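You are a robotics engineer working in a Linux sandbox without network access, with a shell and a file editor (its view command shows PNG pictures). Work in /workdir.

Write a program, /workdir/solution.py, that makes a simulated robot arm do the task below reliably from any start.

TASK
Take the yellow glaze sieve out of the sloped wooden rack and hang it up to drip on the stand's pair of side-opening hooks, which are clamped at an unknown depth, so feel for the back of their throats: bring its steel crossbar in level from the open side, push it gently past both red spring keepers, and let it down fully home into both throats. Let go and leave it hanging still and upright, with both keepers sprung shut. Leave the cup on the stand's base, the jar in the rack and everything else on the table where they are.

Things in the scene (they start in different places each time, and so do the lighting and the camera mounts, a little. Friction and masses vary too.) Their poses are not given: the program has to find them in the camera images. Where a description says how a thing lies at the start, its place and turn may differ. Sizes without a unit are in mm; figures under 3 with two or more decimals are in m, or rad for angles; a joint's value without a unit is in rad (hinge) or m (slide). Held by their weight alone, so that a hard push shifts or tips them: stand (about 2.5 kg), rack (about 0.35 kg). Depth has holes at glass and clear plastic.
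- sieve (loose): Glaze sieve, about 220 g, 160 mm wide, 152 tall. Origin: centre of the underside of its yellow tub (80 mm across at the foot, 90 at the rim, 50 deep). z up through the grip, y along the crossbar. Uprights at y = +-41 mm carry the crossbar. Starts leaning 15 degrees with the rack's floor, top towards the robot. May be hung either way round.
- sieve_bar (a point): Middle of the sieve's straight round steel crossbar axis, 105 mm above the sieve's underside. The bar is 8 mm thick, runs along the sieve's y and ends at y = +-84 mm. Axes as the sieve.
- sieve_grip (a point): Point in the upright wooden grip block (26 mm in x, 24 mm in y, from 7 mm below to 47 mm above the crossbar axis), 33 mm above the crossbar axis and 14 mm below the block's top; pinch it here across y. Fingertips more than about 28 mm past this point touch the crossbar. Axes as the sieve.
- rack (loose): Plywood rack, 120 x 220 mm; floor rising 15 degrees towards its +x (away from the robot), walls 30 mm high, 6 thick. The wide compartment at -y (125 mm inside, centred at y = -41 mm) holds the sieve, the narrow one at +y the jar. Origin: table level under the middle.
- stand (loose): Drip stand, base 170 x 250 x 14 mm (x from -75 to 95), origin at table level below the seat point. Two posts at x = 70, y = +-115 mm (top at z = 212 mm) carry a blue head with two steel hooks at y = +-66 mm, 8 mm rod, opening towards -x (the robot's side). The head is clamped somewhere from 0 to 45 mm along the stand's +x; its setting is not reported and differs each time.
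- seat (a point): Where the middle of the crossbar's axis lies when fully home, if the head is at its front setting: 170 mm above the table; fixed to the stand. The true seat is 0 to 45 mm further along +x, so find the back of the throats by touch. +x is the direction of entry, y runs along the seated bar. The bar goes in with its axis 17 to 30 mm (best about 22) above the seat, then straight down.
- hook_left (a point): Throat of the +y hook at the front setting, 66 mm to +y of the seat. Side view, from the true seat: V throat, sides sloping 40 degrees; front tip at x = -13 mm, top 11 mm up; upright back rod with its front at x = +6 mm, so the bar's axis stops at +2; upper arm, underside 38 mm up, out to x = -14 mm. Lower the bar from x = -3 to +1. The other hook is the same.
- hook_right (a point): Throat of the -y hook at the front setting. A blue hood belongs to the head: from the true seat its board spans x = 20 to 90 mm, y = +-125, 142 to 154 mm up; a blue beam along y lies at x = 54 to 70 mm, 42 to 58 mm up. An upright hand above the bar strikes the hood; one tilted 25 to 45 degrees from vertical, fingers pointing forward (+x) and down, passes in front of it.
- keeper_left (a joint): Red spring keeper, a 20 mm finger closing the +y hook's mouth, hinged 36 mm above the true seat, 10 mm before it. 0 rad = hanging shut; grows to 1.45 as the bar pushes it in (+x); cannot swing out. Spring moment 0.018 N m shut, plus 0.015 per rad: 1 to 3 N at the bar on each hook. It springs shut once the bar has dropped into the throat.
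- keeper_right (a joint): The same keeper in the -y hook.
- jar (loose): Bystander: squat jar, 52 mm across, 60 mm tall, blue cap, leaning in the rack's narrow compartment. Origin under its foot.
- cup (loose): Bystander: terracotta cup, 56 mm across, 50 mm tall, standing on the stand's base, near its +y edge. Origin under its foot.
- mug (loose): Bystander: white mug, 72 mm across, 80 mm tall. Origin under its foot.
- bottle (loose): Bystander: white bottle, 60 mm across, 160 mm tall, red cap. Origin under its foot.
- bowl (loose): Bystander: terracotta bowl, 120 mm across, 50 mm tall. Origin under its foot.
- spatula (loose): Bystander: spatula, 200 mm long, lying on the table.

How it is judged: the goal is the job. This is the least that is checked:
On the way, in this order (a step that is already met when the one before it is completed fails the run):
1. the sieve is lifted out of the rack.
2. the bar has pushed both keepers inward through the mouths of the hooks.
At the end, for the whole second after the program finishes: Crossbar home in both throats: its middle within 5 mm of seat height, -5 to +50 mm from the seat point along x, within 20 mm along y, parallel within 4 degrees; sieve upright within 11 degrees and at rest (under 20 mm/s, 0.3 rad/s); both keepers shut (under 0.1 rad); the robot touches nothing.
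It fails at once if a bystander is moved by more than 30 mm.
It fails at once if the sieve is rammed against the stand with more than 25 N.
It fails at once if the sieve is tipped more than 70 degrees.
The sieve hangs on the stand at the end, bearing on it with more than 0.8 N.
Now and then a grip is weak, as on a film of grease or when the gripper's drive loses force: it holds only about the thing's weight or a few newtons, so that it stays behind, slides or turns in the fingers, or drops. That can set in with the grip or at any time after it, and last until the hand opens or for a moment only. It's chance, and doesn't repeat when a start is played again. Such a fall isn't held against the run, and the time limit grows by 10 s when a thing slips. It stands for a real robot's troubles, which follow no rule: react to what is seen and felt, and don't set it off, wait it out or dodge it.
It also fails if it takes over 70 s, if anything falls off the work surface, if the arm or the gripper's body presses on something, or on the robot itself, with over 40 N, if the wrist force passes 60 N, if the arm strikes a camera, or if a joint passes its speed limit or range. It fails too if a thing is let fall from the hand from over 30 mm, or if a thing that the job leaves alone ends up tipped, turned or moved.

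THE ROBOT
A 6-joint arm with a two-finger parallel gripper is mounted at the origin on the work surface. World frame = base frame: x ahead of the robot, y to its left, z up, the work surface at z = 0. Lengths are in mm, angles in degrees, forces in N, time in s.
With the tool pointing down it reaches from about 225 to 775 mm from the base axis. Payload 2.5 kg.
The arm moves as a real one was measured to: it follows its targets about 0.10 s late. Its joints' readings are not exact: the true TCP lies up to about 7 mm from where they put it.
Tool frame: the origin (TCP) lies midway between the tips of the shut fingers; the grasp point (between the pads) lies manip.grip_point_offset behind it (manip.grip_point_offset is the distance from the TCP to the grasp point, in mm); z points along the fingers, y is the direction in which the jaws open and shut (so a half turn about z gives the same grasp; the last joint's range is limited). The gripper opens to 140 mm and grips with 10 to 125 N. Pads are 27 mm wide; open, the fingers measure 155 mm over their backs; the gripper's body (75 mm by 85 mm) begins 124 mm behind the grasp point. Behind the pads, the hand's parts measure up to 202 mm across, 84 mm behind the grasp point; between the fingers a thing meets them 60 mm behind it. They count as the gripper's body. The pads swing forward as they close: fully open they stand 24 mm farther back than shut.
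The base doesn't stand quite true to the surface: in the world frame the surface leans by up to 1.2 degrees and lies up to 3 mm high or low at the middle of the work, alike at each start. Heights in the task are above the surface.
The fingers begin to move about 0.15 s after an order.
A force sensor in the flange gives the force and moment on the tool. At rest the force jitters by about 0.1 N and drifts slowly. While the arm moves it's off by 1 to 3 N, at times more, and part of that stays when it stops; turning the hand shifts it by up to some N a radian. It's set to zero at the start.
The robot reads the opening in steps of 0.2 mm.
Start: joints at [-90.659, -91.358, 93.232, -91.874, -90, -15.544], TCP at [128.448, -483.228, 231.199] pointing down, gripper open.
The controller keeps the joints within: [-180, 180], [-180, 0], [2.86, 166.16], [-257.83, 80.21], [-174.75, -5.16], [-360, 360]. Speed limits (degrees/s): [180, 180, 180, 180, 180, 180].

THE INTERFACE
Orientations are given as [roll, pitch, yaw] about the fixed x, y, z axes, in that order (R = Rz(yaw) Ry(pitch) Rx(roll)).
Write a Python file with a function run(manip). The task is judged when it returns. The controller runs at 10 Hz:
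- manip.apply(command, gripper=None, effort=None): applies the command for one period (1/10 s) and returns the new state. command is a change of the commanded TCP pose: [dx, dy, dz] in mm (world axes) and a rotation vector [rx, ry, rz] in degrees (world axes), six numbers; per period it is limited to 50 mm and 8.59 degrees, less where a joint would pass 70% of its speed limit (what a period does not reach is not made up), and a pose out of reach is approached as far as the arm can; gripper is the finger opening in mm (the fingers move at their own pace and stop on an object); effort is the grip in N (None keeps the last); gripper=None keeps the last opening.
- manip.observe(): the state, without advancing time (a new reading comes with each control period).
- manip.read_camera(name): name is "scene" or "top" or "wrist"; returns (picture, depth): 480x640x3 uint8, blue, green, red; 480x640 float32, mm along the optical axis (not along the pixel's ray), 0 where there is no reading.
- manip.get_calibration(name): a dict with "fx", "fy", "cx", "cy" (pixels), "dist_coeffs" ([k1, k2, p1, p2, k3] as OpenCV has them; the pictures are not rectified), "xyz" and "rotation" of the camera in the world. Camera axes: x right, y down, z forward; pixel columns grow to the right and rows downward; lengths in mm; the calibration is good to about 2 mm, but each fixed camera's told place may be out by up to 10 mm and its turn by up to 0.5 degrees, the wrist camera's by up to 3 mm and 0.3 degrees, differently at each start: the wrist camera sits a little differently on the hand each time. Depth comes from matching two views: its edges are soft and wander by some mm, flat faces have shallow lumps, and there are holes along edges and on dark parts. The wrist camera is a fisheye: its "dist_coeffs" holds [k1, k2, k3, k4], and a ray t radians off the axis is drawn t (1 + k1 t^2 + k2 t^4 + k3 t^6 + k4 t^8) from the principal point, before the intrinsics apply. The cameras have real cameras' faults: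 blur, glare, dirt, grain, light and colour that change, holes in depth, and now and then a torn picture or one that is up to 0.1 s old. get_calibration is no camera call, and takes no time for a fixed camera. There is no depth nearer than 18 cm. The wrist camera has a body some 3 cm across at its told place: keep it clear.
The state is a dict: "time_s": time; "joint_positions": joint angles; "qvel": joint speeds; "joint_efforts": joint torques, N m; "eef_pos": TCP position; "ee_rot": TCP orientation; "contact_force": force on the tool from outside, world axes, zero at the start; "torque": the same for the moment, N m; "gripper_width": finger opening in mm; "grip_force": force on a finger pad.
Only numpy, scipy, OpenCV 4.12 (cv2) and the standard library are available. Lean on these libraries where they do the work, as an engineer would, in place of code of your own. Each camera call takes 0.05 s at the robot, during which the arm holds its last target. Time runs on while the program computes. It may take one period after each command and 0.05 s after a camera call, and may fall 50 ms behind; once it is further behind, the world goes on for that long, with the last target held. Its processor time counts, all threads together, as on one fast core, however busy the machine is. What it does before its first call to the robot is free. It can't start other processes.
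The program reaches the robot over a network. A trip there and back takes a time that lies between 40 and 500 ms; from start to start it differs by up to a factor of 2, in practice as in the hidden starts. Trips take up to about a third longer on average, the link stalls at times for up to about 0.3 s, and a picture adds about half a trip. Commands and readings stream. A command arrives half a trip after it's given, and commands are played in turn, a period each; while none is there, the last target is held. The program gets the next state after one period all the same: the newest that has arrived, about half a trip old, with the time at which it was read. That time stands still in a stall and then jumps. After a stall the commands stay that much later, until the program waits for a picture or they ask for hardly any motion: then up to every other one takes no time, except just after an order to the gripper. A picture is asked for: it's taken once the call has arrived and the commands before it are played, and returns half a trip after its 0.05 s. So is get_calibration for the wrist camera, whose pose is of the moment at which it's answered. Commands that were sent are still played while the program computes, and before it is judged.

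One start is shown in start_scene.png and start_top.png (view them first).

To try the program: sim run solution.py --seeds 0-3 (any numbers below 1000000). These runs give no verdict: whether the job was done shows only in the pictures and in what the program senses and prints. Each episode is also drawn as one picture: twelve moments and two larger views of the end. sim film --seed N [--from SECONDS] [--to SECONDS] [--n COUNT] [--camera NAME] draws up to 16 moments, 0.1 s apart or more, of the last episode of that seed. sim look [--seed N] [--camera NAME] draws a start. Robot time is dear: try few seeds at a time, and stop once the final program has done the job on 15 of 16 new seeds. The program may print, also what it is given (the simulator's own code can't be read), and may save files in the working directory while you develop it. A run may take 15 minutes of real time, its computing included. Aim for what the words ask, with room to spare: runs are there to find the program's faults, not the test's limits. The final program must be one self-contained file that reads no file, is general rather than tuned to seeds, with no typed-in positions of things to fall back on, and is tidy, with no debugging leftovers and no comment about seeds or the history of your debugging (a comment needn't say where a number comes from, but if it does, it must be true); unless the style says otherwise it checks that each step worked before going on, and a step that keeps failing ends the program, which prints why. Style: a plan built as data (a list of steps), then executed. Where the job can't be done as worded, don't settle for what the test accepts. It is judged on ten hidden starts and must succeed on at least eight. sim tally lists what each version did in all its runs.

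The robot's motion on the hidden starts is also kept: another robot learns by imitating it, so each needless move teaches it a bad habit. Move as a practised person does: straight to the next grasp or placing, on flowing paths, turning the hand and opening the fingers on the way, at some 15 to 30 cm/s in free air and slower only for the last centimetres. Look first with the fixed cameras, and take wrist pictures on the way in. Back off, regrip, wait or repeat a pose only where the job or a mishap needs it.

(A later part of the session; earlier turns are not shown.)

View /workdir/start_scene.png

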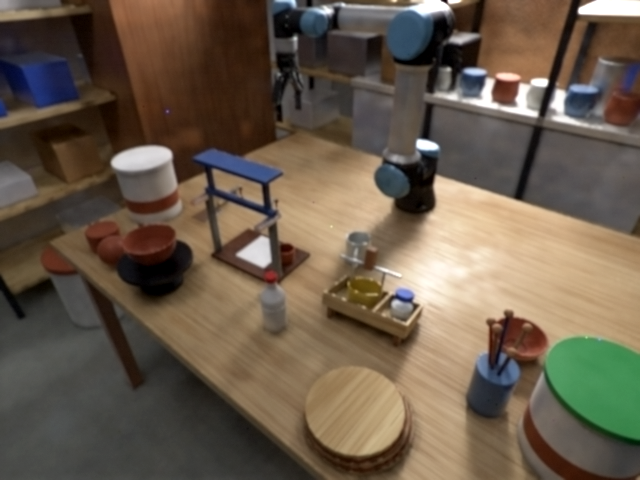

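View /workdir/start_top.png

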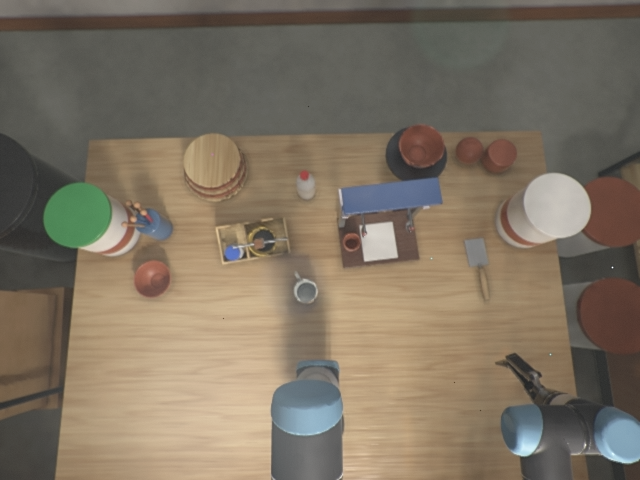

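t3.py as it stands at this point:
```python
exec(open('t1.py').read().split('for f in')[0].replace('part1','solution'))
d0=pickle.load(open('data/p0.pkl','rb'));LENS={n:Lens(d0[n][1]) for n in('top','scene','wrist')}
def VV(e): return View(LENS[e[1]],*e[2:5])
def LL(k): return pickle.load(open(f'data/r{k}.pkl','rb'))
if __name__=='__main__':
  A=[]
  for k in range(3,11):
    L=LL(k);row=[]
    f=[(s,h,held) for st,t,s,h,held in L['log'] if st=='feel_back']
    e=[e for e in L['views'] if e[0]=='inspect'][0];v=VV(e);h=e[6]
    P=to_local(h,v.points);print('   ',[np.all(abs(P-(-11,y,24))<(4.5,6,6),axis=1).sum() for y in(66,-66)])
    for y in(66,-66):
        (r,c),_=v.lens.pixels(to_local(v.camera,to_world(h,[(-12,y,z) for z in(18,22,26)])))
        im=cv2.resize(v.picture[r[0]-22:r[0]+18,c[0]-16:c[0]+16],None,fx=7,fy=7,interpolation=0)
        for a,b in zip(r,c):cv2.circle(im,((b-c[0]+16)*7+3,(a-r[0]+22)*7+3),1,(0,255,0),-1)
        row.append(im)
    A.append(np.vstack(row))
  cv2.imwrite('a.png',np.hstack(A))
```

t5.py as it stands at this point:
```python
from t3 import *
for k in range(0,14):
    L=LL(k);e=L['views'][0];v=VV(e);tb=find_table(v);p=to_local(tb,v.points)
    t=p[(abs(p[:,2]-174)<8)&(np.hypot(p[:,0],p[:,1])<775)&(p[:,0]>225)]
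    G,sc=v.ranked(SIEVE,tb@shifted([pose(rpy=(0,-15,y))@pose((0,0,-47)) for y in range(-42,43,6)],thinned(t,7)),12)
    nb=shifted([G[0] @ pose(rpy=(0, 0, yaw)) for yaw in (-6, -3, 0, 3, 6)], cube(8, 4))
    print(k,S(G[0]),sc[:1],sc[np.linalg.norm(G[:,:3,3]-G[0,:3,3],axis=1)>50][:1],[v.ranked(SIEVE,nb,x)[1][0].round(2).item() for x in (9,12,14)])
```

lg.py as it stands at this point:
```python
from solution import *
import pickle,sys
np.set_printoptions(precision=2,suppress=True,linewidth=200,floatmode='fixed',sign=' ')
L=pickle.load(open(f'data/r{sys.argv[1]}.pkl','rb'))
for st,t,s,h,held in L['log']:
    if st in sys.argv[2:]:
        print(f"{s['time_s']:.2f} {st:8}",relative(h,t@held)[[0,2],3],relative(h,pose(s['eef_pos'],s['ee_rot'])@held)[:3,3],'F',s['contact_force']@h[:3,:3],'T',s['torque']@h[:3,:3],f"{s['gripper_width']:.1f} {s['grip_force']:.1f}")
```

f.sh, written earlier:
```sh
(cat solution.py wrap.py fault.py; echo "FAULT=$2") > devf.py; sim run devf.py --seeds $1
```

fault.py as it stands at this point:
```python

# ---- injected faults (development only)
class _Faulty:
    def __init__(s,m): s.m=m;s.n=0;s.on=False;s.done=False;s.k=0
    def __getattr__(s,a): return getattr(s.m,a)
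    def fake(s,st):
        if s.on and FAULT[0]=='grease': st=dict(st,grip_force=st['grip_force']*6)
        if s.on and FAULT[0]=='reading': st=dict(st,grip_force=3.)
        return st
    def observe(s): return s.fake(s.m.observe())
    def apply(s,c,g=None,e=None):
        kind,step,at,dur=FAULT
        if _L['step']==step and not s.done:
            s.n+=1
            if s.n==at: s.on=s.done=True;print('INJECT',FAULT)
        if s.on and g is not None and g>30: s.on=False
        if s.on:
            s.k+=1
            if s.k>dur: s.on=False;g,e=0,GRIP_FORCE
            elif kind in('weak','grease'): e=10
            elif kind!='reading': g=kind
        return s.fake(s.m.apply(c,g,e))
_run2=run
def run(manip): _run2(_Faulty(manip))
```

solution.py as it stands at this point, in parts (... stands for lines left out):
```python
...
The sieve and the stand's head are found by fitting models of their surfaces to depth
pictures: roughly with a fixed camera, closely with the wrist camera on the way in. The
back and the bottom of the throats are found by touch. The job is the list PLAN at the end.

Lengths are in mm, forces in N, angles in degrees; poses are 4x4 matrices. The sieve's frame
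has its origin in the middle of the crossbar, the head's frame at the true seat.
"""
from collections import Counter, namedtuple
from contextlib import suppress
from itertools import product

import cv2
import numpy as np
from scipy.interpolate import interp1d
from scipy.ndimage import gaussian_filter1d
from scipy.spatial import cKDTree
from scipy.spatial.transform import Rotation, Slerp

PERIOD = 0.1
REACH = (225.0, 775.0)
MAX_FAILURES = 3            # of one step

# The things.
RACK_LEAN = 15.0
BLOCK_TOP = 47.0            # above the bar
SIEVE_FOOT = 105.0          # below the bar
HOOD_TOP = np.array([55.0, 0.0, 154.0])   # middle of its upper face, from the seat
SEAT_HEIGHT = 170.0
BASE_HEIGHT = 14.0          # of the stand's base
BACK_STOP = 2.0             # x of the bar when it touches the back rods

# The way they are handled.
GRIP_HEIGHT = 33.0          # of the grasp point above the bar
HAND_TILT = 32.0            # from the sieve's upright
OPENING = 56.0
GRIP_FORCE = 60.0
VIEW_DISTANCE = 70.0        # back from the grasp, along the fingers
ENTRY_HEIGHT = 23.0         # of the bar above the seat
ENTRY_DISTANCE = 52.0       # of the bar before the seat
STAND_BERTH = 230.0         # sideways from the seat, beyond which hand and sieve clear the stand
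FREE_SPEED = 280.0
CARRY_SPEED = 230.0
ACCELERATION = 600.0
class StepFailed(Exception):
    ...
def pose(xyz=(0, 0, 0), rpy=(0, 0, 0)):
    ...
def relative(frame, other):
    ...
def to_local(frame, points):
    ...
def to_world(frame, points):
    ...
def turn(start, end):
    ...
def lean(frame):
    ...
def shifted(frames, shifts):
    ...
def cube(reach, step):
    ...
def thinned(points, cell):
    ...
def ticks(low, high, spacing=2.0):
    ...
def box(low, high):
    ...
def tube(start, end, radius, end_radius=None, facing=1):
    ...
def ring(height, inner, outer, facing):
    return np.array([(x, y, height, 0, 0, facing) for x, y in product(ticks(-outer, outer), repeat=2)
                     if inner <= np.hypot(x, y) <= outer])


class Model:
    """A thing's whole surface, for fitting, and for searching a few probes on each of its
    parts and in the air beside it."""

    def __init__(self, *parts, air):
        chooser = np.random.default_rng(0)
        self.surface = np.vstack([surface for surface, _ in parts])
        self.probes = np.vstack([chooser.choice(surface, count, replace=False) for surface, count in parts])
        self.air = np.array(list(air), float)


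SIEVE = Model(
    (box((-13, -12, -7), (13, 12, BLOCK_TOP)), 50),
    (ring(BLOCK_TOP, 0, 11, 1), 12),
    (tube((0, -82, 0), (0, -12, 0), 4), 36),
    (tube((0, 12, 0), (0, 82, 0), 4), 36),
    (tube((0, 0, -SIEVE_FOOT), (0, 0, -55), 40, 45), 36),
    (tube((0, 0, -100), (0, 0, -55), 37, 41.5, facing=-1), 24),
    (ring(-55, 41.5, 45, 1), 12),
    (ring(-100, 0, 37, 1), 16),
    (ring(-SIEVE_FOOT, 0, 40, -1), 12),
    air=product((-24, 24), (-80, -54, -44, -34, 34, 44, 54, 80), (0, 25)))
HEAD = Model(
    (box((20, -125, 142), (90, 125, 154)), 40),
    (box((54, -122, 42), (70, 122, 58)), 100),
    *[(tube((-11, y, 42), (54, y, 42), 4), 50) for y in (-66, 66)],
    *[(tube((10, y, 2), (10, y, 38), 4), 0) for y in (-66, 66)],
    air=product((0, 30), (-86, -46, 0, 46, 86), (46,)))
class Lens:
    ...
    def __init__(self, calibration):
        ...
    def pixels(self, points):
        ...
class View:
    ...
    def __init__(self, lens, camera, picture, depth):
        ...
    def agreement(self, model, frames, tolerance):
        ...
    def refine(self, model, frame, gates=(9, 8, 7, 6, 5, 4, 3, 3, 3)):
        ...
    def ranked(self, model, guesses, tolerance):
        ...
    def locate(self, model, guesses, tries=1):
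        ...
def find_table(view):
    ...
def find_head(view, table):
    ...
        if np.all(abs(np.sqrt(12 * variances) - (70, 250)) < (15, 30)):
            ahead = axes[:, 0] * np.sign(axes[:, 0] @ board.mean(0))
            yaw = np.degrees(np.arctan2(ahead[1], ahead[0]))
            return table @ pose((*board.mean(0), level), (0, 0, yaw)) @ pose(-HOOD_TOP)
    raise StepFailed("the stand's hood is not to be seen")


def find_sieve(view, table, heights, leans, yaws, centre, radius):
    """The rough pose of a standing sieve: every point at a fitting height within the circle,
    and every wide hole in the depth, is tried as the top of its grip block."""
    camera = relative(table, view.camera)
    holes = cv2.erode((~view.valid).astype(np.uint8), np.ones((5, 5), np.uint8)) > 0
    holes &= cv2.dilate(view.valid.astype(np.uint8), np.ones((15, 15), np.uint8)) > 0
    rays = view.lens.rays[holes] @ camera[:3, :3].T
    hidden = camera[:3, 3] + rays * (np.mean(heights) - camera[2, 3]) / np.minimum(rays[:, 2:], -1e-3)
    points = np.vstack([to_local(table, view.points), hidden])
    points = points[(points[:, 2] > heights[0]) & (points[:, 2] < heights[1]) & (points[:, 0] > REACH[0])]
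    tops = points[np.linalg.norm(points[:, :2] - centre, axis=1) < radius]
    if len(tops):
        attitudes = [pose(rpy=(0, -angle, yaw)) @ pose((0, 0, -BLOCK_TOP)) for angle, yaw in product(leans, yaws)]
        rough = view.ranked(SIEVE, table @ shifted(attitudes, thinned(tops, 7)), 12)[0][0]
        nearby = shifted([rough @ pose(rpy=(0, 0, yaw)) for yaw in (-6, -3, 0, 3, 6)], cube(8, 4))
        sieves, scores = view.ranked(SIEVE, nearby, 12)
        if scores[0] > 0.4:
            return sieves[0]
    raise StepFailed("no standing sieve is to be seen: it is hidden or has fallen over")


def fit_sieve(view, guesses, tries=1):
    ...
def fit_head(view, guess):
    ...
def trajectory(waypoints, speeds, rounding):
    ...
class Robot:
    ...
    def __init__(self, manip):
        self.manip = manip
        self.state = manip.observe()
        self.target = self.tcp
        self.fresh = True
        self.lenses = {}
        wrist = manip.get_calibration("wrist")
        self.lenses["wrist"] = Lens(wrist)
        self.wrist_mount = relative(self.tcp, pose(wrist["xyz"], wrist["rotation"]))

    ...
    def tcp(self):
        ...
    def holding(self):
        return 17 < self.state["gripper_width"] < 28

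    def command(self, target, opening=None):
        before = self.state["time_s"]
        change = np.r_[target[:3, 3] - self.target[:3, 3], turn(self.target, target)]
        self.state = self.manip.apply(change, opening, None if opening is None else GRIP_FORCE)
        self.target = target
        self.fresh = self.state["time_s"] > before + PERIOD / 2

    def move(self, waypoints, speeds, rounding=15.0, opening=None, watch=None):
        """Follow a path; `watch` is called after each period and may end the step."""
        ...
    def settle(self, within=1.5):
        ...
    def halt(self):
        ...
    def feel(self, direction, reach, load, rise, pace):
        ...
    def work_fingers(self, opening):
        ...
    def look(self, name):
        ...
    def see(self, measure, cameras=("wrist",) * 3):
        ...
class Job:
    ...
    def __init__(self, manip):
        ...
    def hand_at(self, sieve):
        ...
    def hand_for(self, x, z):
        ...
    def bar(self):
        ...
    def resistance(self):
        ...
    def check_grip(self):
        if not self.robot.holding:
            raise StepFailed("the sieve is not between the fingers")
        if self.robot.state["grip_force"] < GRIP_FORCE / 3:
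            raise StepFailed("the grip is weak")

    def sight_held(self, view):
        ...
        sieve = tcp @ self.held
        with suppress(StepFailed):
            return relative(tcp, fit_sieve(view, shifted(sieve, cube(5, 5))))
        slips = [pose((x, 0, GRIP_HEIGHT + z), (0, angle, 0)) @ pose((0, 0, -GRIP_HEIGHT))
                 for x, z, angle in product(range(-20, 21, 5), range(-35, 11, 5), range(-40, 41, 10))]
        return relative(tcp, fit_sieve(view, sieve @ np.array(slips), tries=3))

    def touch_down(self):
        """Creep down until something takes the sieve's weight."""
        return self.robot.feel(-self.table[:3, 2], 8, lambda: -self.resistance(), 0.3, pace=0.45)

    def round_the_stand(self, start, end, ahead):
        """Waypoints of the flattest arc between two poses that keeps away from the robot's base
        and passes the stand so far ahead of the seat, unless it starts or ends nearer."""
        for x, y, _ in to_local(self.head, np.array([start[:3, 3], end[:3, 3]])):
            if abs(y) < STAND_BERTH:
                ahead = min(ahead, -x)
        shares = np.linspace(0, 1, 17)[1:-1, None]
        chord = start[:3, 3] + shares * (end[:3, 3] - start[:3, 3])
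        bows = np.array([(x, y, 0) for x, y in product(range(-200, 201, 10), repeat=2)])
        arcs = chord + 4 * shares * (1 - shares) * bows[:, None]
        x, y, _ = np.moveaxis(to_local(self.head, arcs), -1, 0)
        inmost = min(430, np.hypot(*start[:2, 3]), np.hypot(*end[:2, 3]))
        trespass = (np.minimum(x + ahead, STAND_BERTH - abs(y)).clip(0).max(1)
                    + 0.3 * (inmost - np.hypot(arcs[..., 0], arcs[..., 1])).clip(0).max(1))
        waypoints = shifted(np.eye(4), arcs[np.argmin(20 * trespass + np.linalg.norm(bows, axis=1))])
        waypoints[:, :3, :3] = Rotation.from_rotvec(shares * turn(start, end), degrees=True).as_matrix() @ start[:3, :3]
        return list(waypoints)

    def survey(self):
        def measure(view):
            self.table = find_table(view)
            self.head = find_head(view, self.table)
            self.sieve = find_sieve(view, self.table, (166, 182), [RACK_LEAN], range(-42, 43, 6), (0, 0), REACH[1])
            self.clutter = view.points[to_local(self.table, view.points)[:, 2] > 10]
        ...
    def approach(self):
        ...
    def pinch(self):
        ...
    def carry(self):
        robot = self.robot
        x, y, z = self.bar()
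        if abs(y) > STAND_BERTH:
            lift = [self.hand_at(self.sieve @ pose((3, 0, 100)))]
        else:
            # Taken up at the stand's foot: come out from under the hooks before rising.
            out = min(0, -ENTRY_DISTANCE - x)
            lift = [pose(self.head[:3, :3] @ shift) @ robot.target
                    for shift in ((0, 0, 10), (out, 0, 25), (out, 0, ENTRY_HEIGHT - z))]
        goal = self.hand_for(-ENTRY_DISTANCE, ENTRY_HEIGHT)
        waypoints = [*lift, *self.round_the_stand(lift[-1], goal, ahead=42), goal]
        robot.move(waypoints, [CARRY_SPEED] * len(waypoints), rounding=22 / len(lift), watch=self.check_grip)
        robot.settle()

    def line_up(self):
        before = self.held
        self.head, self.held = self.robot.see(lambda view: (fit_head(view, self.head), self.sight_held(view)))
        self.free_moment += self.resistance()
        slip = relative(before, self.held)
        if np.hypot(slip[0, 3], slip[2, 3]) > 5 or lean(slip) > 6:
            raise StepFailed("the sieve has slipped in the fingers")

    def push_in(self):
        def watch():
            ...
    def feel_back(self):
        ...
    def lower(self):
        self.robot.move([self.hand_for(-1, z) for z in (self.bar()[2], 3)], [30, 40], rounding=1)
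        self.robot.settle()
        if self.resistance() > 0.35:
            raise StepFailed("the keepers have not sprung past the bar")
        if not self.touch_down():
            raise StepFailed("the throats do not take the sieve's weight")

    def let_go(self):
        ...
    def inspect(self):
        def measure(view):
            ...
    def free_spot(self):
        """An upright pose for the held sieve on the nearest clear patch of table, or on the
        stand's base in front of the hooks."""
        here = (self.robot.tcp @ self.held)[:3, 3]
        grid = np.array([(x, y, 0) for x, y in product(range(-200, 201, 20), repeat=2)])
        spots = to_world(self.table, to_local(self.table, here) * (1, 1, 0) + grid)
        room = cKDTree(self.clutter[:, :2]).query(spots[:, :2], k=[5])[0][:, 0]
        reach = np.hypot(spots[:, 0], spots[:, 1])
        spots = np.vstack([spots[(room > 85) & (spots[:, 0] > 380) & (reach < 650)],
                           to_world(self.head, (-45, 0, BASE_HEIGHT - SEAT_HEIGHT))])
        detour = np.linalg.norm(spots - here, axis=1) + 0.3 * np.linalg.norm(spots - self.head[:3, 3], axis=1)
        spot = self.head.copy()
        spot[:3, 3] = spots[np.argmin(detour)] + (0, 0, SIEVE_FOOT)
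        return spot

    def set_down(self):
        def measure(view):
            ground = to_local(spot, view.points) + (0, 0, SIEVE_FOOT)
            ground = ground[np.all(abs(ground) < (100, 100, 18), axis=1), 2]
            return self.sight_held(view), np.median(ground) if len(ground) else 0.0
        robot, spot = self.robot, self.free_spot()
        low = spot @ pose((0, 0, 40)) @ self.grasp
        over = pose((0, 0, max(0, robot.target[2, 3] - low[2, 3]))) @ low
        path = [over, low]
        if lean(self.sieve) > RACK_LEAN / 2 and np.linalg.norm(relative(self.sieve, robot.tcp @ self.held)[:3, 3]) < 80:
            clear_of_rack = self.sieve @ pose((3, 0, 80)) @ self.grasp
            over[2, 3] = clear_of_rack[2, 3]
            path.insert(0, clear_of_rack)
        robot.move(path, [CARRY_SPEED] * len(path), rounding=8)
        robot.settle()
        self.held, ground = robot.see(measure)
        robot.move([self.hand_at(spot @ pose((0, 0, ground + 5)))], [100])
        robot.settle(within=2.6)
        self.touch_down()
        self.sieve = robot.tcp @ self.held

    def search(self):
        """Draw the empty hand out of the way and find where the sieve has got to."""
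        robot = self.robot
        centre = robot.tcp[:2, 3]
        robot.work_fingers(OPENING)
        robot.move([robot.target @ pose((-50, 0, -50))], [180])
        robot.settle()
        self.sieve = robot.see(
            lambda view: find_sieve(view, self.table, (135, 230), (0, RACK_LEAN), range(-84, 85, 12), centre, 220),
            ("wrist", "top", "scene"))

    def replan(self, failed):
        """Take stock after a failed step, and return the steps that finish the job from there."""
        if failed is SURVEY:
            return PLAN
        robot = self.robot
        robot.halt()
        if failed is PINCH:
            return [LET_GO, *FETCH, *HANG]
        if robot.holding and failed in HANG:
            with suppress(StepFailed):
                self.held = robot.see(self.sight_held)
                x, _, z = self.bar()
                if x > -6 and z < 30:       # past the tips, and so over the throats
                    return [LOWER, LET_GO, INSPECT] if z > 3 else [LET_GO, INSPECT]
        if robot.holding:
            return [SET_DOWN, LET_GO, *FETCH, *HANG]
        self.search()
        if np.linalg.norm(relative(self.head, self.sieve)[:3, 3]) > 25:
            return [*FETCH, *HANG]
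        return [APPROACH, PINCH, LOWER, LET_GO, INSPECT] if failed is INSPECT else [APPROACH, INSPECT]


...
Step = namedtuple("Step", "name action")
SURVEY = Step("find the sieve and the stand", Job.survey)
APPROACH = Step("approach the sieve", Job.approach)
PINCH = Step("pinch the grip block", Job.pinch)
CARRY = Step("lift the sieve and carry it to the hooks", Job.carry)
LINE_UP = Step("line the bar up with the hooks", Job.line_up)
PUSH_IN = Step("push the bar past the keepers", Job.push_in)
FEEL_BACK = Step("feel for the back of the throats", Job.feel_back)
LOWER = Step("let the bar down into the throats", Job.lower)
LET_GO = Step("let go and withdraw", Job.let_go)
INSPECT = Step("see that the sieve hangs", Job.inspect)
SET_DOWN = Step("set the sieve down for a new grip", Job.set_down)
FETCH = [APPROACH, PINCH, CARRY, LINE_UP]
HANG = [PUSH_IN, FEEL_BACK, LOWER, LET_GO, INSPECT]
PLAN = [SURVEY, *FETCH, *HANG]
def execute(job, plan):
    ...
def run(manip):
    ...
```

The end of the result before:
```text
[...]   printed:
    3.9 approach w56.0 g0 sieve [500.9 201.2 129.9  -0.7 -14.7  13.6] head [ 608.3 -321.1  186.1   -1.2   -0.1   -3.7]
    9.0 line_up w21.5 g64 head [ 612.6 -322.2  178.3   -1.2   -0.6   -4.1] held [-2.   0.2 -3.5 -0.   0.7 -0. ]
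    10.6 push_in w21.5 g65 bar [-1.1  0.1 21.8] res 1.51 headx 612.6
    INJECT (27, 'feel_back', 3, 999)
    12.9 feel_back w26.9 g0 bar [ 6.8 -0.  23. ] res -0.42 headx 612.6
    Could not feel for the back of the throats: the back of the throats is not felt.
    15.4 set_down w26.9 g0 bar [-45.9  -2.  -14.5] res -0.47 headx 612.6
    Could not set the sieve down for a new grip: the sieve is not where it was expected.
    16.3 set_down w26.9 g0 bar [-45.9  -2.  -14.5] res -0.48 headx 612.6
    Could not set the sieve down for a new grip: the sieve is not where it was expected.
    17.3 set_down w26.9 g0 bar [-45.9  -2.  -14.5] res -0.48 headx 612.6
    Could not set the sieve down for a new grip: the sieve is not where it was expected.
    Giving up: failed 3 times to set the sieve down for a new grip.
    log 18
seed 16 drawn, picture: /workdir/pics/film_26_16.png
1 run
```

```bash
cd /workdir; cat > t5.py <<'E'
from t3 import *
A=[]
for k,st in ((14,'set_down'),(17,'search'),(18,'approach')):
    e=[e for e in LL(k)['views'] if e[0]==st];print([x[1] for x in e]);e=e[0]
    A.append(np.vstack([e[3],cv2.applyColorMap(np.clip((e[4]-150)/450*255,0,255).astype(np.uint8),cv2.COLORMAP_TURBO)]))
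cv2.imwrite('a.png',np.hstack(A))
print(e[5]['time_s'],e[5]['eef_pos'])
E
python3 t5.py; python3 lg.py 18 approach | tail -5;python3 lg.py 18 pinch carry | head -28; python3 lg.py 14 carry set_down | head -20
```

View /workdir/a.png

```text
['wrist', 'wrist', 'wrist', 'wrist', 'wrist', 'wrist', 'wrist', 'wrist', 'wrist']
['wrist']
['wrist']
3.925 [447.62 186.58 184.06]
3.36 approach [-191.32   -0.79] [-187.78  455.15    0.40] F [ 3.08  3.65  4.59] T [-0.18  1.07  0.19] 56.0 0.0
3.46 approach [-192.29   -1.14] [-189.85  474.08   -0.38] F [ 3.93  3.95  3.51] T [-0.17  1.07  0.19] 56.0 0.0
3.56 approach [-192.62   -1.26] [-191.44  487.30   -0.93] F [ 4.19  4.73  4.06] T [-0.19  1.08  0.22] 56.0 0.0
3.66 approach [-192.62   -1.26] [-192.36  494.81   -1.25] F [ 3.57  3.97  3.57] T [-0.22  1.09  0.20] 56.0 0.0
3.76 approach [-192.62   -1.26] [-192.68  497.54   -1.36] F [ 4.39  3.36  4.47] T [-0.27  1.04  0.19] 56.0 0.0
4.10 pinch    [-196.17  -10.93] [-198.35  494.09  -10.35] F [ 3.65  3.48  4.35] T [-0.28  1.08  0.16] 56.0 0.0
4.20 pinch    [-189.45  -12.65] [-196.79  494.74  -10.64] F [ 2.97  2.91  4.15] T [-0.30  1.14  0.14] 56.0 0.0
4.29 pinch    [-178.43  -15.53] [-192.27  496.62  -11.63] F [ 1.99  3.90  3.79] T [-0.27  1.18  0.14] 56.0 0.0
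4.40 pinch    [-167.61  -20.29] [-182.51  500.69  -14.12] F [ 2.70  4.02  3.61] T [-0.23  1.09  0.16] 56.0 0.0
4.49 pinch    [-158.23  -28.68] [-172.74  504.69  -17.78] F [ 3.24  3.54  4.83] T [-0.23  1.02  0.17] 56.0 0.0
4.60 pinch    [-151.94  -34.83] [-162.04  508.61  -25.21] F [ 3.94  2.69  3.57] T [-0.27  1.07  0.13] 56.0 0.0
4.70 pinch    [-147.49  -39.19] [-154.68  511.06  -32.27] F [ 3.64  3.77  3.85] T [-0.26  1.08  0.14] 56.0 0.0
4.79 pinch    [-143.18  -43.42] [-149.84  512.65  -37.09] F [ 3.96  3.71  3.57] T [-0.27  1.09  0.14] 56.0 0.0
4.90 pinch    [-141.44  -45.12] [-145.02  514.15  -41.71] F [ 2.93  3.60  3.00] T [-0.26  1.14  0.13] 56.0 0.0
5.00 pinch    [-141.44  -45.12] [-142.39  514.97  -44.43] F [ 3.52  3.53  3.53] T [-0.27  1.09  0.14] 56.0 0.0
5.10 pinch    [-141.44  -45.12] [-141.61  515.24  -45.11] F [ 3.93  4.12  3.58] T [-0.24  1.08  0.15] 56.0 0.0
5.20 pinch    [-141.44  -45.12] [-141.47  515.27  -45.13] F [ 3.52  4.37  3.96] T [-0.23  1.08  0.16] 33.6 0.0
5.30 pinch    [-141.44  -45.12] [-141.34  515.24  -44.90] F [ 2.25  2.81  6.65] T [-0.33  1.01  0.03] 21.9 59.5
5.40 pinch    [-141.44  -45.12] [-141.35  515.26  -44.89] F [ 2.29  3.02  6.35] T [-0.31  1.02  0.05] 21.9 59.5
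5.49 carry    [-142.18  -42.45] [-141.47  515.28  -45.11] F [ 3.71  3.23  5.02] T [-0.32  1.00  0.02] 21.9 59.4
5.59 carry    [-144.08  -33.80] [-142.16  515.08  -44.06] F [ 4.07  4.01  1.00] T [-0.40  1.54  0.15] 23.2 22.3
5.69 carry    [-147.26  -19.39] [-143.62  514.60  -38.34] F [ 4.18  4.43 -0.77] T [-0.48  1.85  0.16] 21.5 64.4
5.79 carry    [-151.68    0.68] [-146.08  513.70  -26.80] F [ 3.66  4.30 -1.20] T [-0.46  1.88  0.16] 21.5 64.4
5.89 carry    [-156.22   21.96] [-149.71  512.36   -9.53] F [ 4.02  4.64 -0.79] T [-0.42  1.83  0.20] 21.5 64.4
5.99 carry    [-158.81   36.68] [-153.87  510.32   11.07] F [ 3.23  5.71  1.20] T [-0.36  1.77  0.23] 21.5 64.4
6.10 carry    [-159.29   44.81] [-157.49  506.47   30.05] F [ 3.32  4.84  1.51] T [-0.33  1.71  0.25] 21.5 64.5
6.19 carry    [-157.89   48.91] [-158.87  500.97   40.21] F [ 2.08  4.96  1.00] T [-0.30  1.79  0.28] 21.5 64.5
6.29 carry    [-154.19   49.64] [-158.50  491.42   46.29] F [ 2.80  6.28  1.22] T [-0.20  1.81  0.36] 21.5 64.5
6.37 carry    [-149.46   48.59] [-156.71  480.31   48.32] F [ 3.94  4.45  1.20] T [-0.33  1.76  0.24] 21.5 64.5
6.49 carry    [-144.62   47.30] [-151.77  455.87   48.48] F [ 5.61  0.72  0.62] T [-0.79  1.63 -0.22] 21.5 64.5
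6.60 carry    [-139.78   46.00] [-149.01  442.68   47.94] F [ 2.55  4.84  0.44] T [-0.09  1.83  0.42] 21.5 64.5
6.69 carry    [-134.94   44.71] [-145.35  425.86   46.83] F [ 4.07  4.57  0.16] T [-0.29  1.72  0.24] 21.5 64.5
6.80 carry    [-130.09   43.42] [-140.12  402.22   45.50] F [ 4.10  3.64  0.16] T [-0.33  1.71  0.16] 21.5 64.5
5.84 carry    [-47.22 -39.35] [-46.53 444.38 -42.04] F [-0.14 -1.62  1.45] T [-0.12  1.40 -0.19] 21.9 59.4
5.96 carry    [-49.14 -30.94] [-47.04 444.36 -41.48] F [ 1.34 -0.58 -1.76] T [ 0.03  1.97 -0.05] 21.9 59.0
6.06 carry    [-52.34 -16.92] [-48.01 444.24 -36.85] F [ 2.07 -1.30 -0.09] T [-0.09  1.67 -0.22] 26.9 0.3
6.16 carry    [-52.34 -16.92] [-50.19 444.09 -26.90] F [ 0.77 -2.00 -0.01] T [ 0.08  1.47  0.01] 26.9 0.0
6.26 carry    [-52.34 -16.92] [-51.78 444.16 -17.92] F [ 0.60 -1.23  0.99] T [ 0.06  1.34 -0.01] 26.9 0.0
6.36 set_down [-52.97 -14.03] [-52.27 444.05 -16.84] F [ 1.63 -1.39 -0.31] T [ 0.05  1.44 -0.03] 26.9 0.0
6.45 set_down [-54.86  -5.36] [-52.59 443.96 -16.07] F [ 2.19 -1.33 -0.80] T [ 0.05  1.50 -0.05] 26.9 0.0
6.57 set_down [-58.00   9.10] [-53.95 443.78 -10.95] F [ 0.81 -1.47 -2.61] T [ 0.03  1.84 -0.01] 18.9 58.9
6.66 set_down [-61.23  24.45] [-56.04 443.63  -1.54] F [ 1.66 -1.19 -2.20] T [ 0.02  1.94 -0.04] 18.9 58.7
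6.76 set_down [-61.90  32.34] [-58.97 443.40  12.82] F [ 1.38 -0.53 -0.72] T [ 0.04  1.93 -0.03] 18.9 58.7
6.86 set_down [-59.74  35.41] [-61.09 442.31  25.67] F [ 1.04 -0.66 -0.75] T [ 0.05  1.81  0.00] 18.9 58.6
6.97 set_down [-53.76  35.92] [-60.94 438.46  32.85] F [ 2.00  0.95 -0.81] T [ 0.05  1.94 -0.04] 18.9 58.7
7.03 set_down [-44.90  35.90] [-59.35 434.26  34.43] F [ 0.51  0.39 -1.35] T [ 0.15  1.94  0.07] 18.9 58.7
7.16 set_down [-35.06  35.88] [-51.13 416.84  35.32] F [-1.01 -0.73 -1.78] T [ 0.14  1.81  0.09] 18.9 58.6
7.27 set_down [-25.22  35.89] [-41.96 397.97  35.36] F [-0.70 -0.69 -1.80] T [ 0.11  1.75  0.05] 18.9 58.7
7.36 set_down [-15.36  35.92] [-33.13 379.85  35.41] F [ 0.61 -0.98 -0.72] T [ 0.08  1.67 -0.01] 18.9 58.6
7.46 set_down [-5.52 35.97] [-23.28 359.55  35.45] F [ 1.05 -0.61 -0.53] T [ 0.09  1.59 -0.01] 18.9 58.7
7.57 set_down [  2.66  35.99] [-12.62 337.59  35.47] F [ 1.76 -0.79 -0.76] T [ 0.09  1.53 -0.02] 18.9 58.7
7.67 set_down [  7.77  34.82] [ -3.40 318.53  35.64] F [ 1.17 -1.27 -1.73] T [ 0.01  1.41 -0.06] 18.9 58.7
7.77 set_down [  9.88  30.32] [   3.78  303.58   35.34] F [ 2.06 -1.27 -1.29] T [-0.01  1.34 -0.09] 18.9 58.7
```

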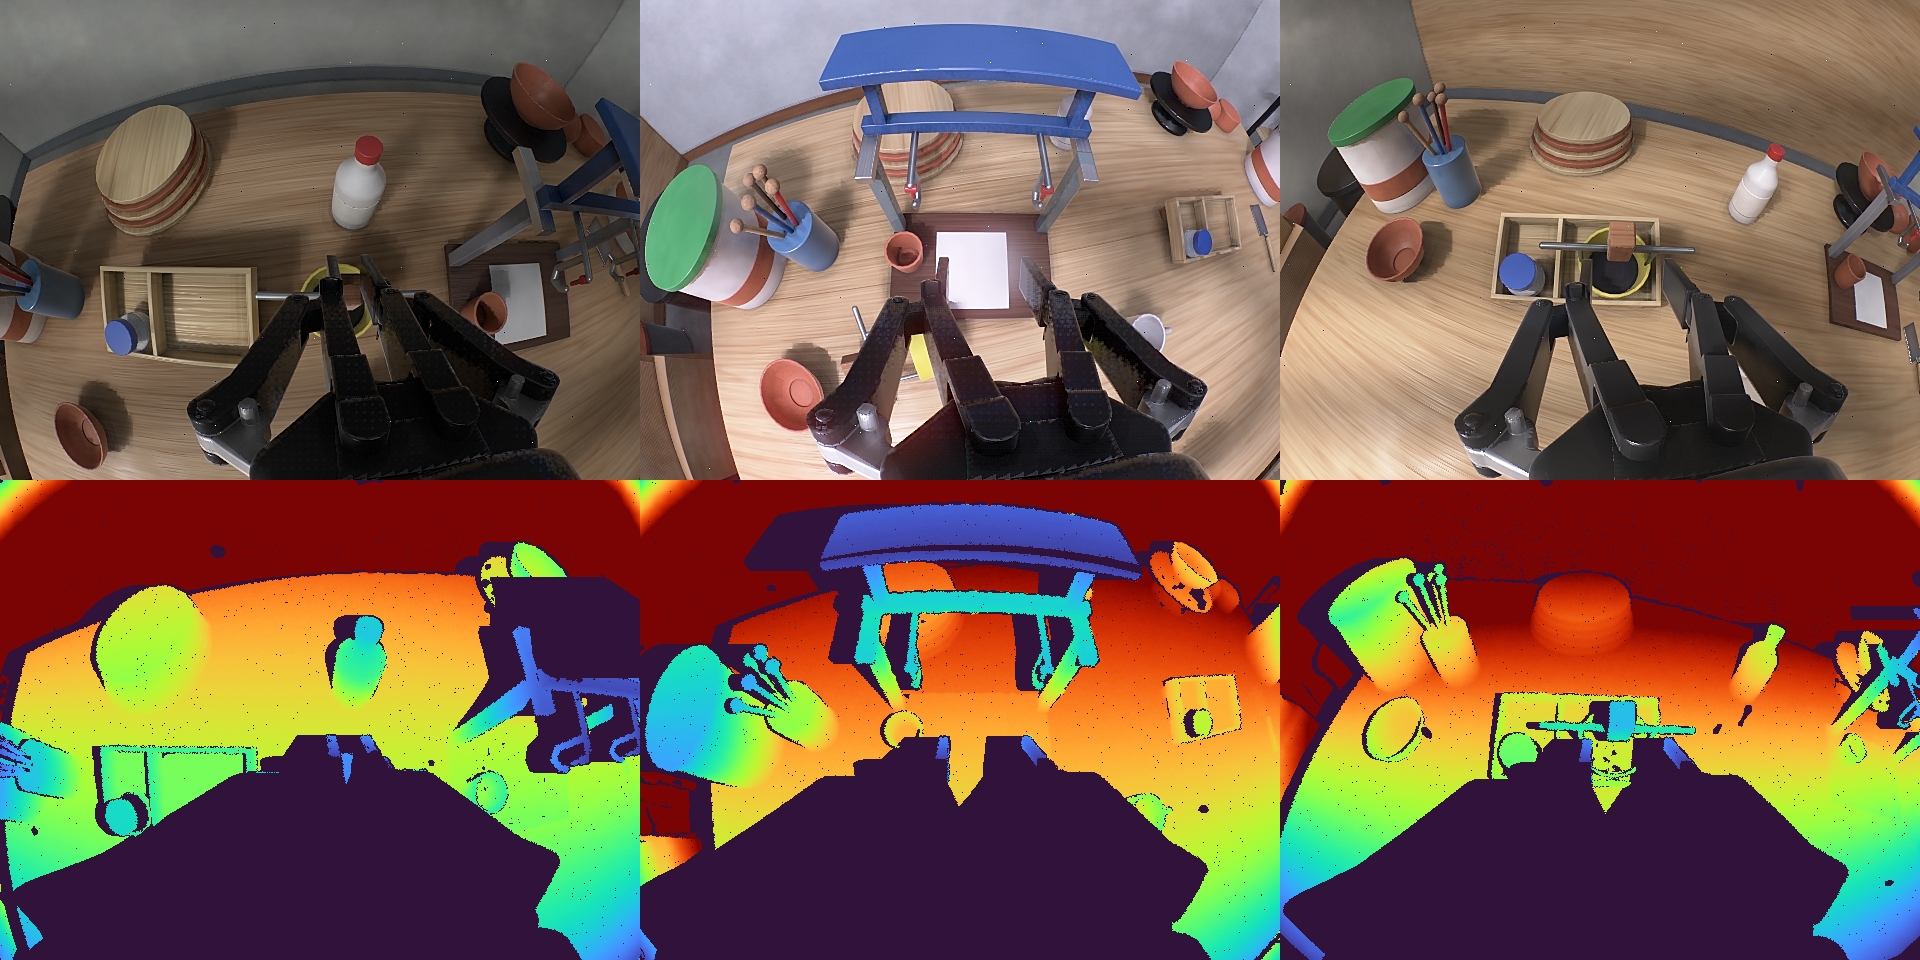

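```bash
cd /workdir; python3 - <<'E'
s=open('solution.py').read()
def rep(a,b):
    global s
    assert s.count(a)==1,a
    s=s.replace(a,b)
def between(a,b,t):
    global s
    s=s[:s.index(a)]+t+s[s.index(b):]
rep("Counter, namedtuple","Counter, deque, namedtuple")
rep("        self.fresh = True\n","        self.fresh = True                       # whether the last state was a new reading\n        self.grip_forces = deque([0.0], maxlen=2)\n")
rep('''before + PERIOD / 2
''','''before + PERIOD / 2
        if self.fresh:
            self.grip_forces.append(self.state["grip_force"])
''')
rep('17 < self.state["gripper_width"] < 28','BLOCK_WIDTH / 2 < self.state["gripper_width"] < BLOCK_WIDTH + 1')
rep("BLOCK_TOP = 47.0 ","BLOCK_WIDTH = 24.0\nBLOCK_TOP = 47.0 ")
rep('''        if self.robot.state["grip_force"] < GRIP_FORCE / 3:
            raise StepFailed("the grip is weak")
''','''        if max(self.robot.grip_forces) < GRIP_FORCE / 3:
            raise StepFailed("the grip is weak")
        if self.robot.state["gripper_width"] < BLOCK_WIDTH - 4:
            raise StepFailed("the pads hold only an edge of the grip block")
''')
between("    def touch_down","    def round_the_stand",'''    def touch_down(self, ground, reach=8, pace=0.45):
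        """Creep down the z axis of `ground` until something takes the sieve's weight."""
        return self.robot.feel(-ground[:3, 2], reach, lambda: -self.resistance(), 0.3, pace)

''')
rep("if not self.touch_down():","if not self.touch_down(self.head):")
between("            # Taken up at the stand's foot","        goal = self.hand_for(-ENTRY_DISTANCE",'''            # Taken up at the stand: come out in front of it, and stay low while under the head.
            out, up = min(0, -ENTRY_DISTANCE - x), ENTRY_HEIGHT - z + 0.1 * abs(y)
            first = 18 if abs(y) < 150 else up
            lift = [pose(self.head[:3, :3] @ shift) @ robot.target
                    for shift in ((0, 0, first), (out, 0, first), (out, 0, up))]
''')
rep("> 5 or lean(slip) > 6:","> 8 or lean(slip) > 8:")
rep('''        spots = np.vstack([spots[(room > 85) & (spots[:, 0] > 380) & (reach < 650)],''','''        x, y, _ = to_local(self.head, spots).T
        off_stand = (x < -ENTRY_DISTANCE) | (abs(y) > STAND_BERTH + 10)
        spots = np.vstack([spots[(room > 85) & off_stand & (spots[:, 0] > 380) & (reach < 650)],''')
between("    def set_down","    def replan",'''    def set_down(self):
        """Stand the sieve back where it was if it is still over that place, or else on a free spot."""
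        robot, spot = self.robot, self.sieve
        if np.hypot(*relative(spot, robot.tcp @ self.held)[:2, 3]) > 25:
            spot = self.free_spot()
            low = spot @ pose((0, 0, 45)) @ self.grasp
            over = pose((0, 0, max(0, robot.target[2, 3] - low[2, 3]))) @ low
            robot.move([over, low], [CARRY_SPEED] * 2, rounding=6)
            robot.settle()
        self.sieve = spot
        if not robot.holding:
            raise StepFailed("the sieve is not between the fingers")
        try:
            self.held = robot.see(self.sight_held, ["wrist"])
        except StepFailed:
            # The hand hides a sieve that has slid far, so the whole way down is felt.
            self.touch_down(spot, relative(spot, robot.tcp @ self.held)[2, 3] + 5, pace=0.9)
            return
        hand = robot.target
        if lean(relative(spot, hand @ self.held)) > RACK_LEAN + 3:
            hand = self.hand_at(spot)
        foot = relative(spot, hand @ self.held) @ pose((0, 0, -SIEVE_FOOT))
        gap = foot[2, 3] + SIEVE_FOOT - FOOT_RADIUS * np.sin(np.radians(lean(foot)))
        if gap > 3:
            robot.move([pose(spot[:3, :3] @ (3 - foot[0, 3], -foot[1, 3], share * min(0, 6 - gap))) @ hand
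                        for share in (0.4, 1)], [120, 80], rounding=5)
            robot.settle(within=2.6)
            self.touch_down(spot, 12, pace=0.7)

    def search(self):
        """Draw the empty hand out of the way and find where the sieve has got to."""
        def possible(points):
            x, y, _ = to_local(self.head, points).T
            on_stand = (x > -30) & (abs(y) < 145) & ((x > 20) | (abs(y) > 30))
            return ~on_stand & (np.linalg.norm(points[:, :2] - lost, axis=1) < 200)

        def measure(view):
            sieve = find_sieve(view, self.table, (135, 230), (0, RACK_LEAN), range(-60, 61, 12), possible)
            return fit_sieve(view, shifted(sieve, cube(10, 5))) if view.lens is robot.lenses["wrist"] else sieve
        robot, lost = self.robot, self.robot.tcp[:2, 3]
        robot.work_fingers(OPENING)
        robot.move([robot.target @ pose((-35, 0, -45))], [180])
        robot.settle()
        self.sieve = robot.see(measure, ("wrist", "top", "scene"))

''')
rep("leans, yaws, centre, radius):","leans, yaws, possible):")
rep('''every point at a fitting height within the circle,
    and every wide hole in the depth, is tried as the top of its grip block."""''','''every point at a fitting height, and every wide hole
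    in the depth, is tried as the top of its grip block where possible(points) allows."""''')
rep("tops = points[np.linalg.norm(points[:, :2] - centre, axis=1) < radius]","tops = points[possible(to_world(table, points))]")
rep("range(-42, 43, 6), (0, 0), REACH[1])","range(-42, 43, 6),\n                                    lambda points: np.hypot(points[:, 0], points[:, 1]) < REACH[1])")
rep("else [APPROACH, INSPECT]","else [INSPECT]")
rep("HOOD_TOP = np","FOOT_RADIUS = 40.0\nHOOD_TOP = np")
rep("(0, 0, -55), 40, 45)","(0, 0, -55), FOOT_RADIUS, 45)");rep("ring(-SIEVE_FOOT, 0, 40, -1)","ring(-SIEVE_FOOT, 0, FOOT_RADIUS, -1)")
open('solution.py','w').write(s)
f=open('fault.py').read()
f=f.replace("st['grip_force']*6","59.").replace("elif kind in('weak','grease'): e=10","elif kind in('weak','grease'): g=23.9")
open('fault.py','w').write(f)
E
sh f.sh 12 "(27,'carry',1,5)"; sh f.sh 13 "('grease','push_in',3,999)"; sh f.sh 14 "('weak','carry',2,999)";  sh f.sh 15 "(27,'carry',1,999)"; sh f.sh 16 "(27,'feel_back',3,999)"
```

```text
seed 12: ran (20.71 s, 0.62 s of it while the program computed)
  peaks (forces smoothed over 0.04 s; joint_speed as a share of its limit): {'wrist_N': 6.94, 'joint_speed': 0.34}
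  printed:
    4.4 approach w56.0 g0 sieve [543.1 229.3 131.7   0.2 -14.9  -6.8] head [ 527.7 -216.8  178.3   -0.6   -0.2   -7.9]
    INJECT (27, 'carry', 1, 5)
    Could not lift the sieve and carry it to the hooks: the sieve is not between the fingers.
    7.7 search w56.0 g0 sieve [539.7 230.  130.8   0.1 -14.8  -7. ] head [ 527.7 -216.8  178.3   -0.6   -0.2   -7.9]
    8.8 approach w56.0 g0 sieve [539.7 230.  130.7   0.4 -14.3  -7.1] head [ 527.7 -216.8  178.3   -0.6   -0.2   -7.9]
    13.5 line_up w21.9 g59 head [ 534.3 -217.   177.3   -1.    -0.7   -7.7] held [ 0.4 -0.1 -0.4 -0.3 -0.6  0.1]
    15.1 push_in w21.9 g59 bar [-1.5  0.1 22.1] res 1.53 headx 534.3
    16.2 feel_back w21.9 g59 bar [ 2.   0.1 22. ] res 1.87 headx 534.9
    17.9 lower w21.9 g59 bar [-1.   0.   0.1] res -0.56 headx 534.9
    19.3 inspect w56.0 g0 REL [-0.5  0.7  0.2  0.2  0.2 -0.2]
    The sieve hangs on the hooks.
    log 19
seed 12 drawn, picture: /workdir/pics/film_27_12.png
1 run
seed 13: ran (22.96 s, 1.02 s of it while the program computed)
  peaks (forces smoothed over 0.04 s; joint_speed as a share of its limit): {'wrist_N': 4.11, 'joint_speed': 0.31}
  printed:
    4.1 approach w56.0 g0 sieve [515.2 228.6 130.6  -0.1 -15.5  -6.2] head [ 561.9 -171.5  177.1   -0.6   -0.6   -5.2]
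    8.6 line_up w21.7 g59 head [ 563.  -183.2  176.2   -1.2   -0.9   -6. ] held [-2.4 -1.8 -3.5 -0.1  3.  -0.3]
    INJECT ('grease', 'push_in', 3, 999)
    9.9 push_in w23.9 g59 bar [-7.8  0.  22.5] res 0.51 headx 563.0
    Could not push the bar past the keepers: the keepers' springs are not felt.
    17.5 set_down w23.9 g59 bar [-45.7  -4.  -54.2] res -0.42 headx 563.0
    19.8 approach w56.0 g0 sieve [ 520.5 -182.1  124.5   -1.2   -0.9   -6. ] head [ 563.  -183.2  176.2   -1.2   -0.9   -6. ]
    Could not approach the sieve: the sieve is not where it was expected.
    21.5 search w56.0 g0 sieve [ 520.5 -182.1  124.5   -1.2   -0.9   -6. ] head [ 563.  -183.2  176.2   -1.2   -0.9   -6. ]
    Giving up: no standing sieve is to be seen: it is hidden or has fallen over.
    log 20
seed 13 drawn, picture: /workdir/pics/film_28_13.png
1 run
seed 14: ran (15.77 s, 0.72 s of it while the program computed)
  peaks (forces smoothed over 0.04 s; joint_speed as a share of its limit): {'wrist_N': 3.87, 'joint_speed': 0.32}
  printed:
    3.9 approach w56.0 g0 sieve [527.9 150.1 129.9  -0.3 -14.7   6.1] head [ 564.3 -277.8  179.8   -1.     0.1    8.7]
    INJECT ('weak', 'carry', 2, 999)
    Could not lift the sieve and carry it to the hooks: the grip is weak.
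    9.9 set_down w23.9 g2 bar [ 21.5 428.6  -7.8] res 0.82 headx 564.3
    12.4 approach w56.0 g0 sieve [527.9 150.1 129.9  -0.3 -14.7   6.1] head [ 564.3 -277.8  179.8   -1.     0.1    8.7]
    Could not approach the sieve: the sieve is not where it was expected.
    14.3 search w56.0 g0 sieve [527.9 150.1 129.9  -0.3 -14.7   6.1] head [ 564.3 -277.8  179.8   -1.     0.1    8.7]
    Giving up: no standing sieve is to be seen: it is hidden or has fallen over.
    log 21
seed 14 drawn, picture: /workdir/pics/film_29_14.png
1 run
seed 15: ran (19.12 s, 0.58 s of it while the program computed)
  peaks (forces smoothed over 0.04 s; joint_speed as a share of its limit): {'wrist_N': 6.41, 'joint_speed': 0.32}
  printed:
    2.5 approach w56.0 g0 sieve [ 483.9 -251.7  134.8   -1.3  -14.7   -3.4] head [576.3 264.  171.3  -0.7   0.1 -10.3]
    INJECT (27, 'carry', 1, 999)
    Could not lift the sieve and carry it to the hooks: the sieve is not between the fingers.
    6.0 search w56.0 g0 sieve [ 480.3 -248.8  133.3   -0.9  -14.2   -4.4] head [576.3 264.  171.3  -0.7   0.1 -10.3]
    7.2 approach w56.0 g0 sieve [ 480.7 -248.7  133.6   -1.   -14.5   -4.1] head [576.3 264.  171.3  -0.7   0.1 -10.3]
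    12.3 line_up w21.9 g59 head [582.7 267.3 169.7  -0.1  -0.7 -10.8] held [ 0.5  2.3  1.3 -0.6  0.1 -0.2]
    13.9 push_in w21.9 g59 bar [-1.5 -0.  21.9] res 1.46 headx 582.7
    14.8 feel_back w21.9 g59 bar [ 2.  -0.1 21.8] res 1.78 headx 582.6
    16.3 lower w21.9 g59 bar [-1.  -0.1  0.5] res -0.38 headx 582.6
    17.8 inspect w56.0 g0 REL [-0.4  1.2 -0.3 -0.1 -0.4  0.4]
    The sieve hangs on the hooks.
    log 22
seed 15 drawn, picture: /workdir/pics/film_30_15.png
1 run
seed 16: ran (23.98 s, 0.59 s of it while the program computed)
  peaks (forces smoothed over 0.04 s; joint_speed as a share of its limit): {'wrist_N': 6.37, 'joint_speed': 0.29}
  printed:
    3.9 approach w56.0 g0 sieve [500.9 201.2 129.9  -0.7 -14.7  13.6] head [ 608.3 -321.1  186.1   -1.2   -0.1   -3.7]
    Could not lift the sieve and carry it to the hooks: the grip is weak.
    10.0 set_down w23.7 g13 bar [-140.   515.8  -47.7] res 0.96 headx 608.3
    12.0 approach w56.0 g0 sieve [497.  200.7 128.6  -0.3 -14.1  12.9] head [ 608.3 -321.1  186.1   -1.2   -0.1   -3.7]
    16.9 line_up w21.9 g59 head [ 612.8 -322.2  178.2   -1.2   -0.7   -4. ] held [ 0.6  0.4 -0.5 -0.1 -0.7  0.3]
    18.5 push_in w21.9 g60 bar [-1.1  0.1 21.8] res 1.43 headx 612.8
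    INJECT (27, 'feel_back', 3, 999)
    20.8 feel_back w26.9 g0 bar [ 6.9 -0.  23. ] res -0.51 headx 612.8
    Could not feel for the back of the throats: the back of the throats is not felt.
    22.3 search w56.0 g0 sieve [ 612.7 -322.1  178.4   -1.2    0.1   -4.1] head [ 612.8 -322.2  178.2   -1.2   -0.7   -4. ]
    22.7 inspect w56.0 g0 REL [-0.2  0.2  0.1 -0.   0.7 -0.1]
    The sieve hangs on the hooks.
    log 23
seed 16 drawn, picture: /workdir/pics/film_31_16.png
1 run
```

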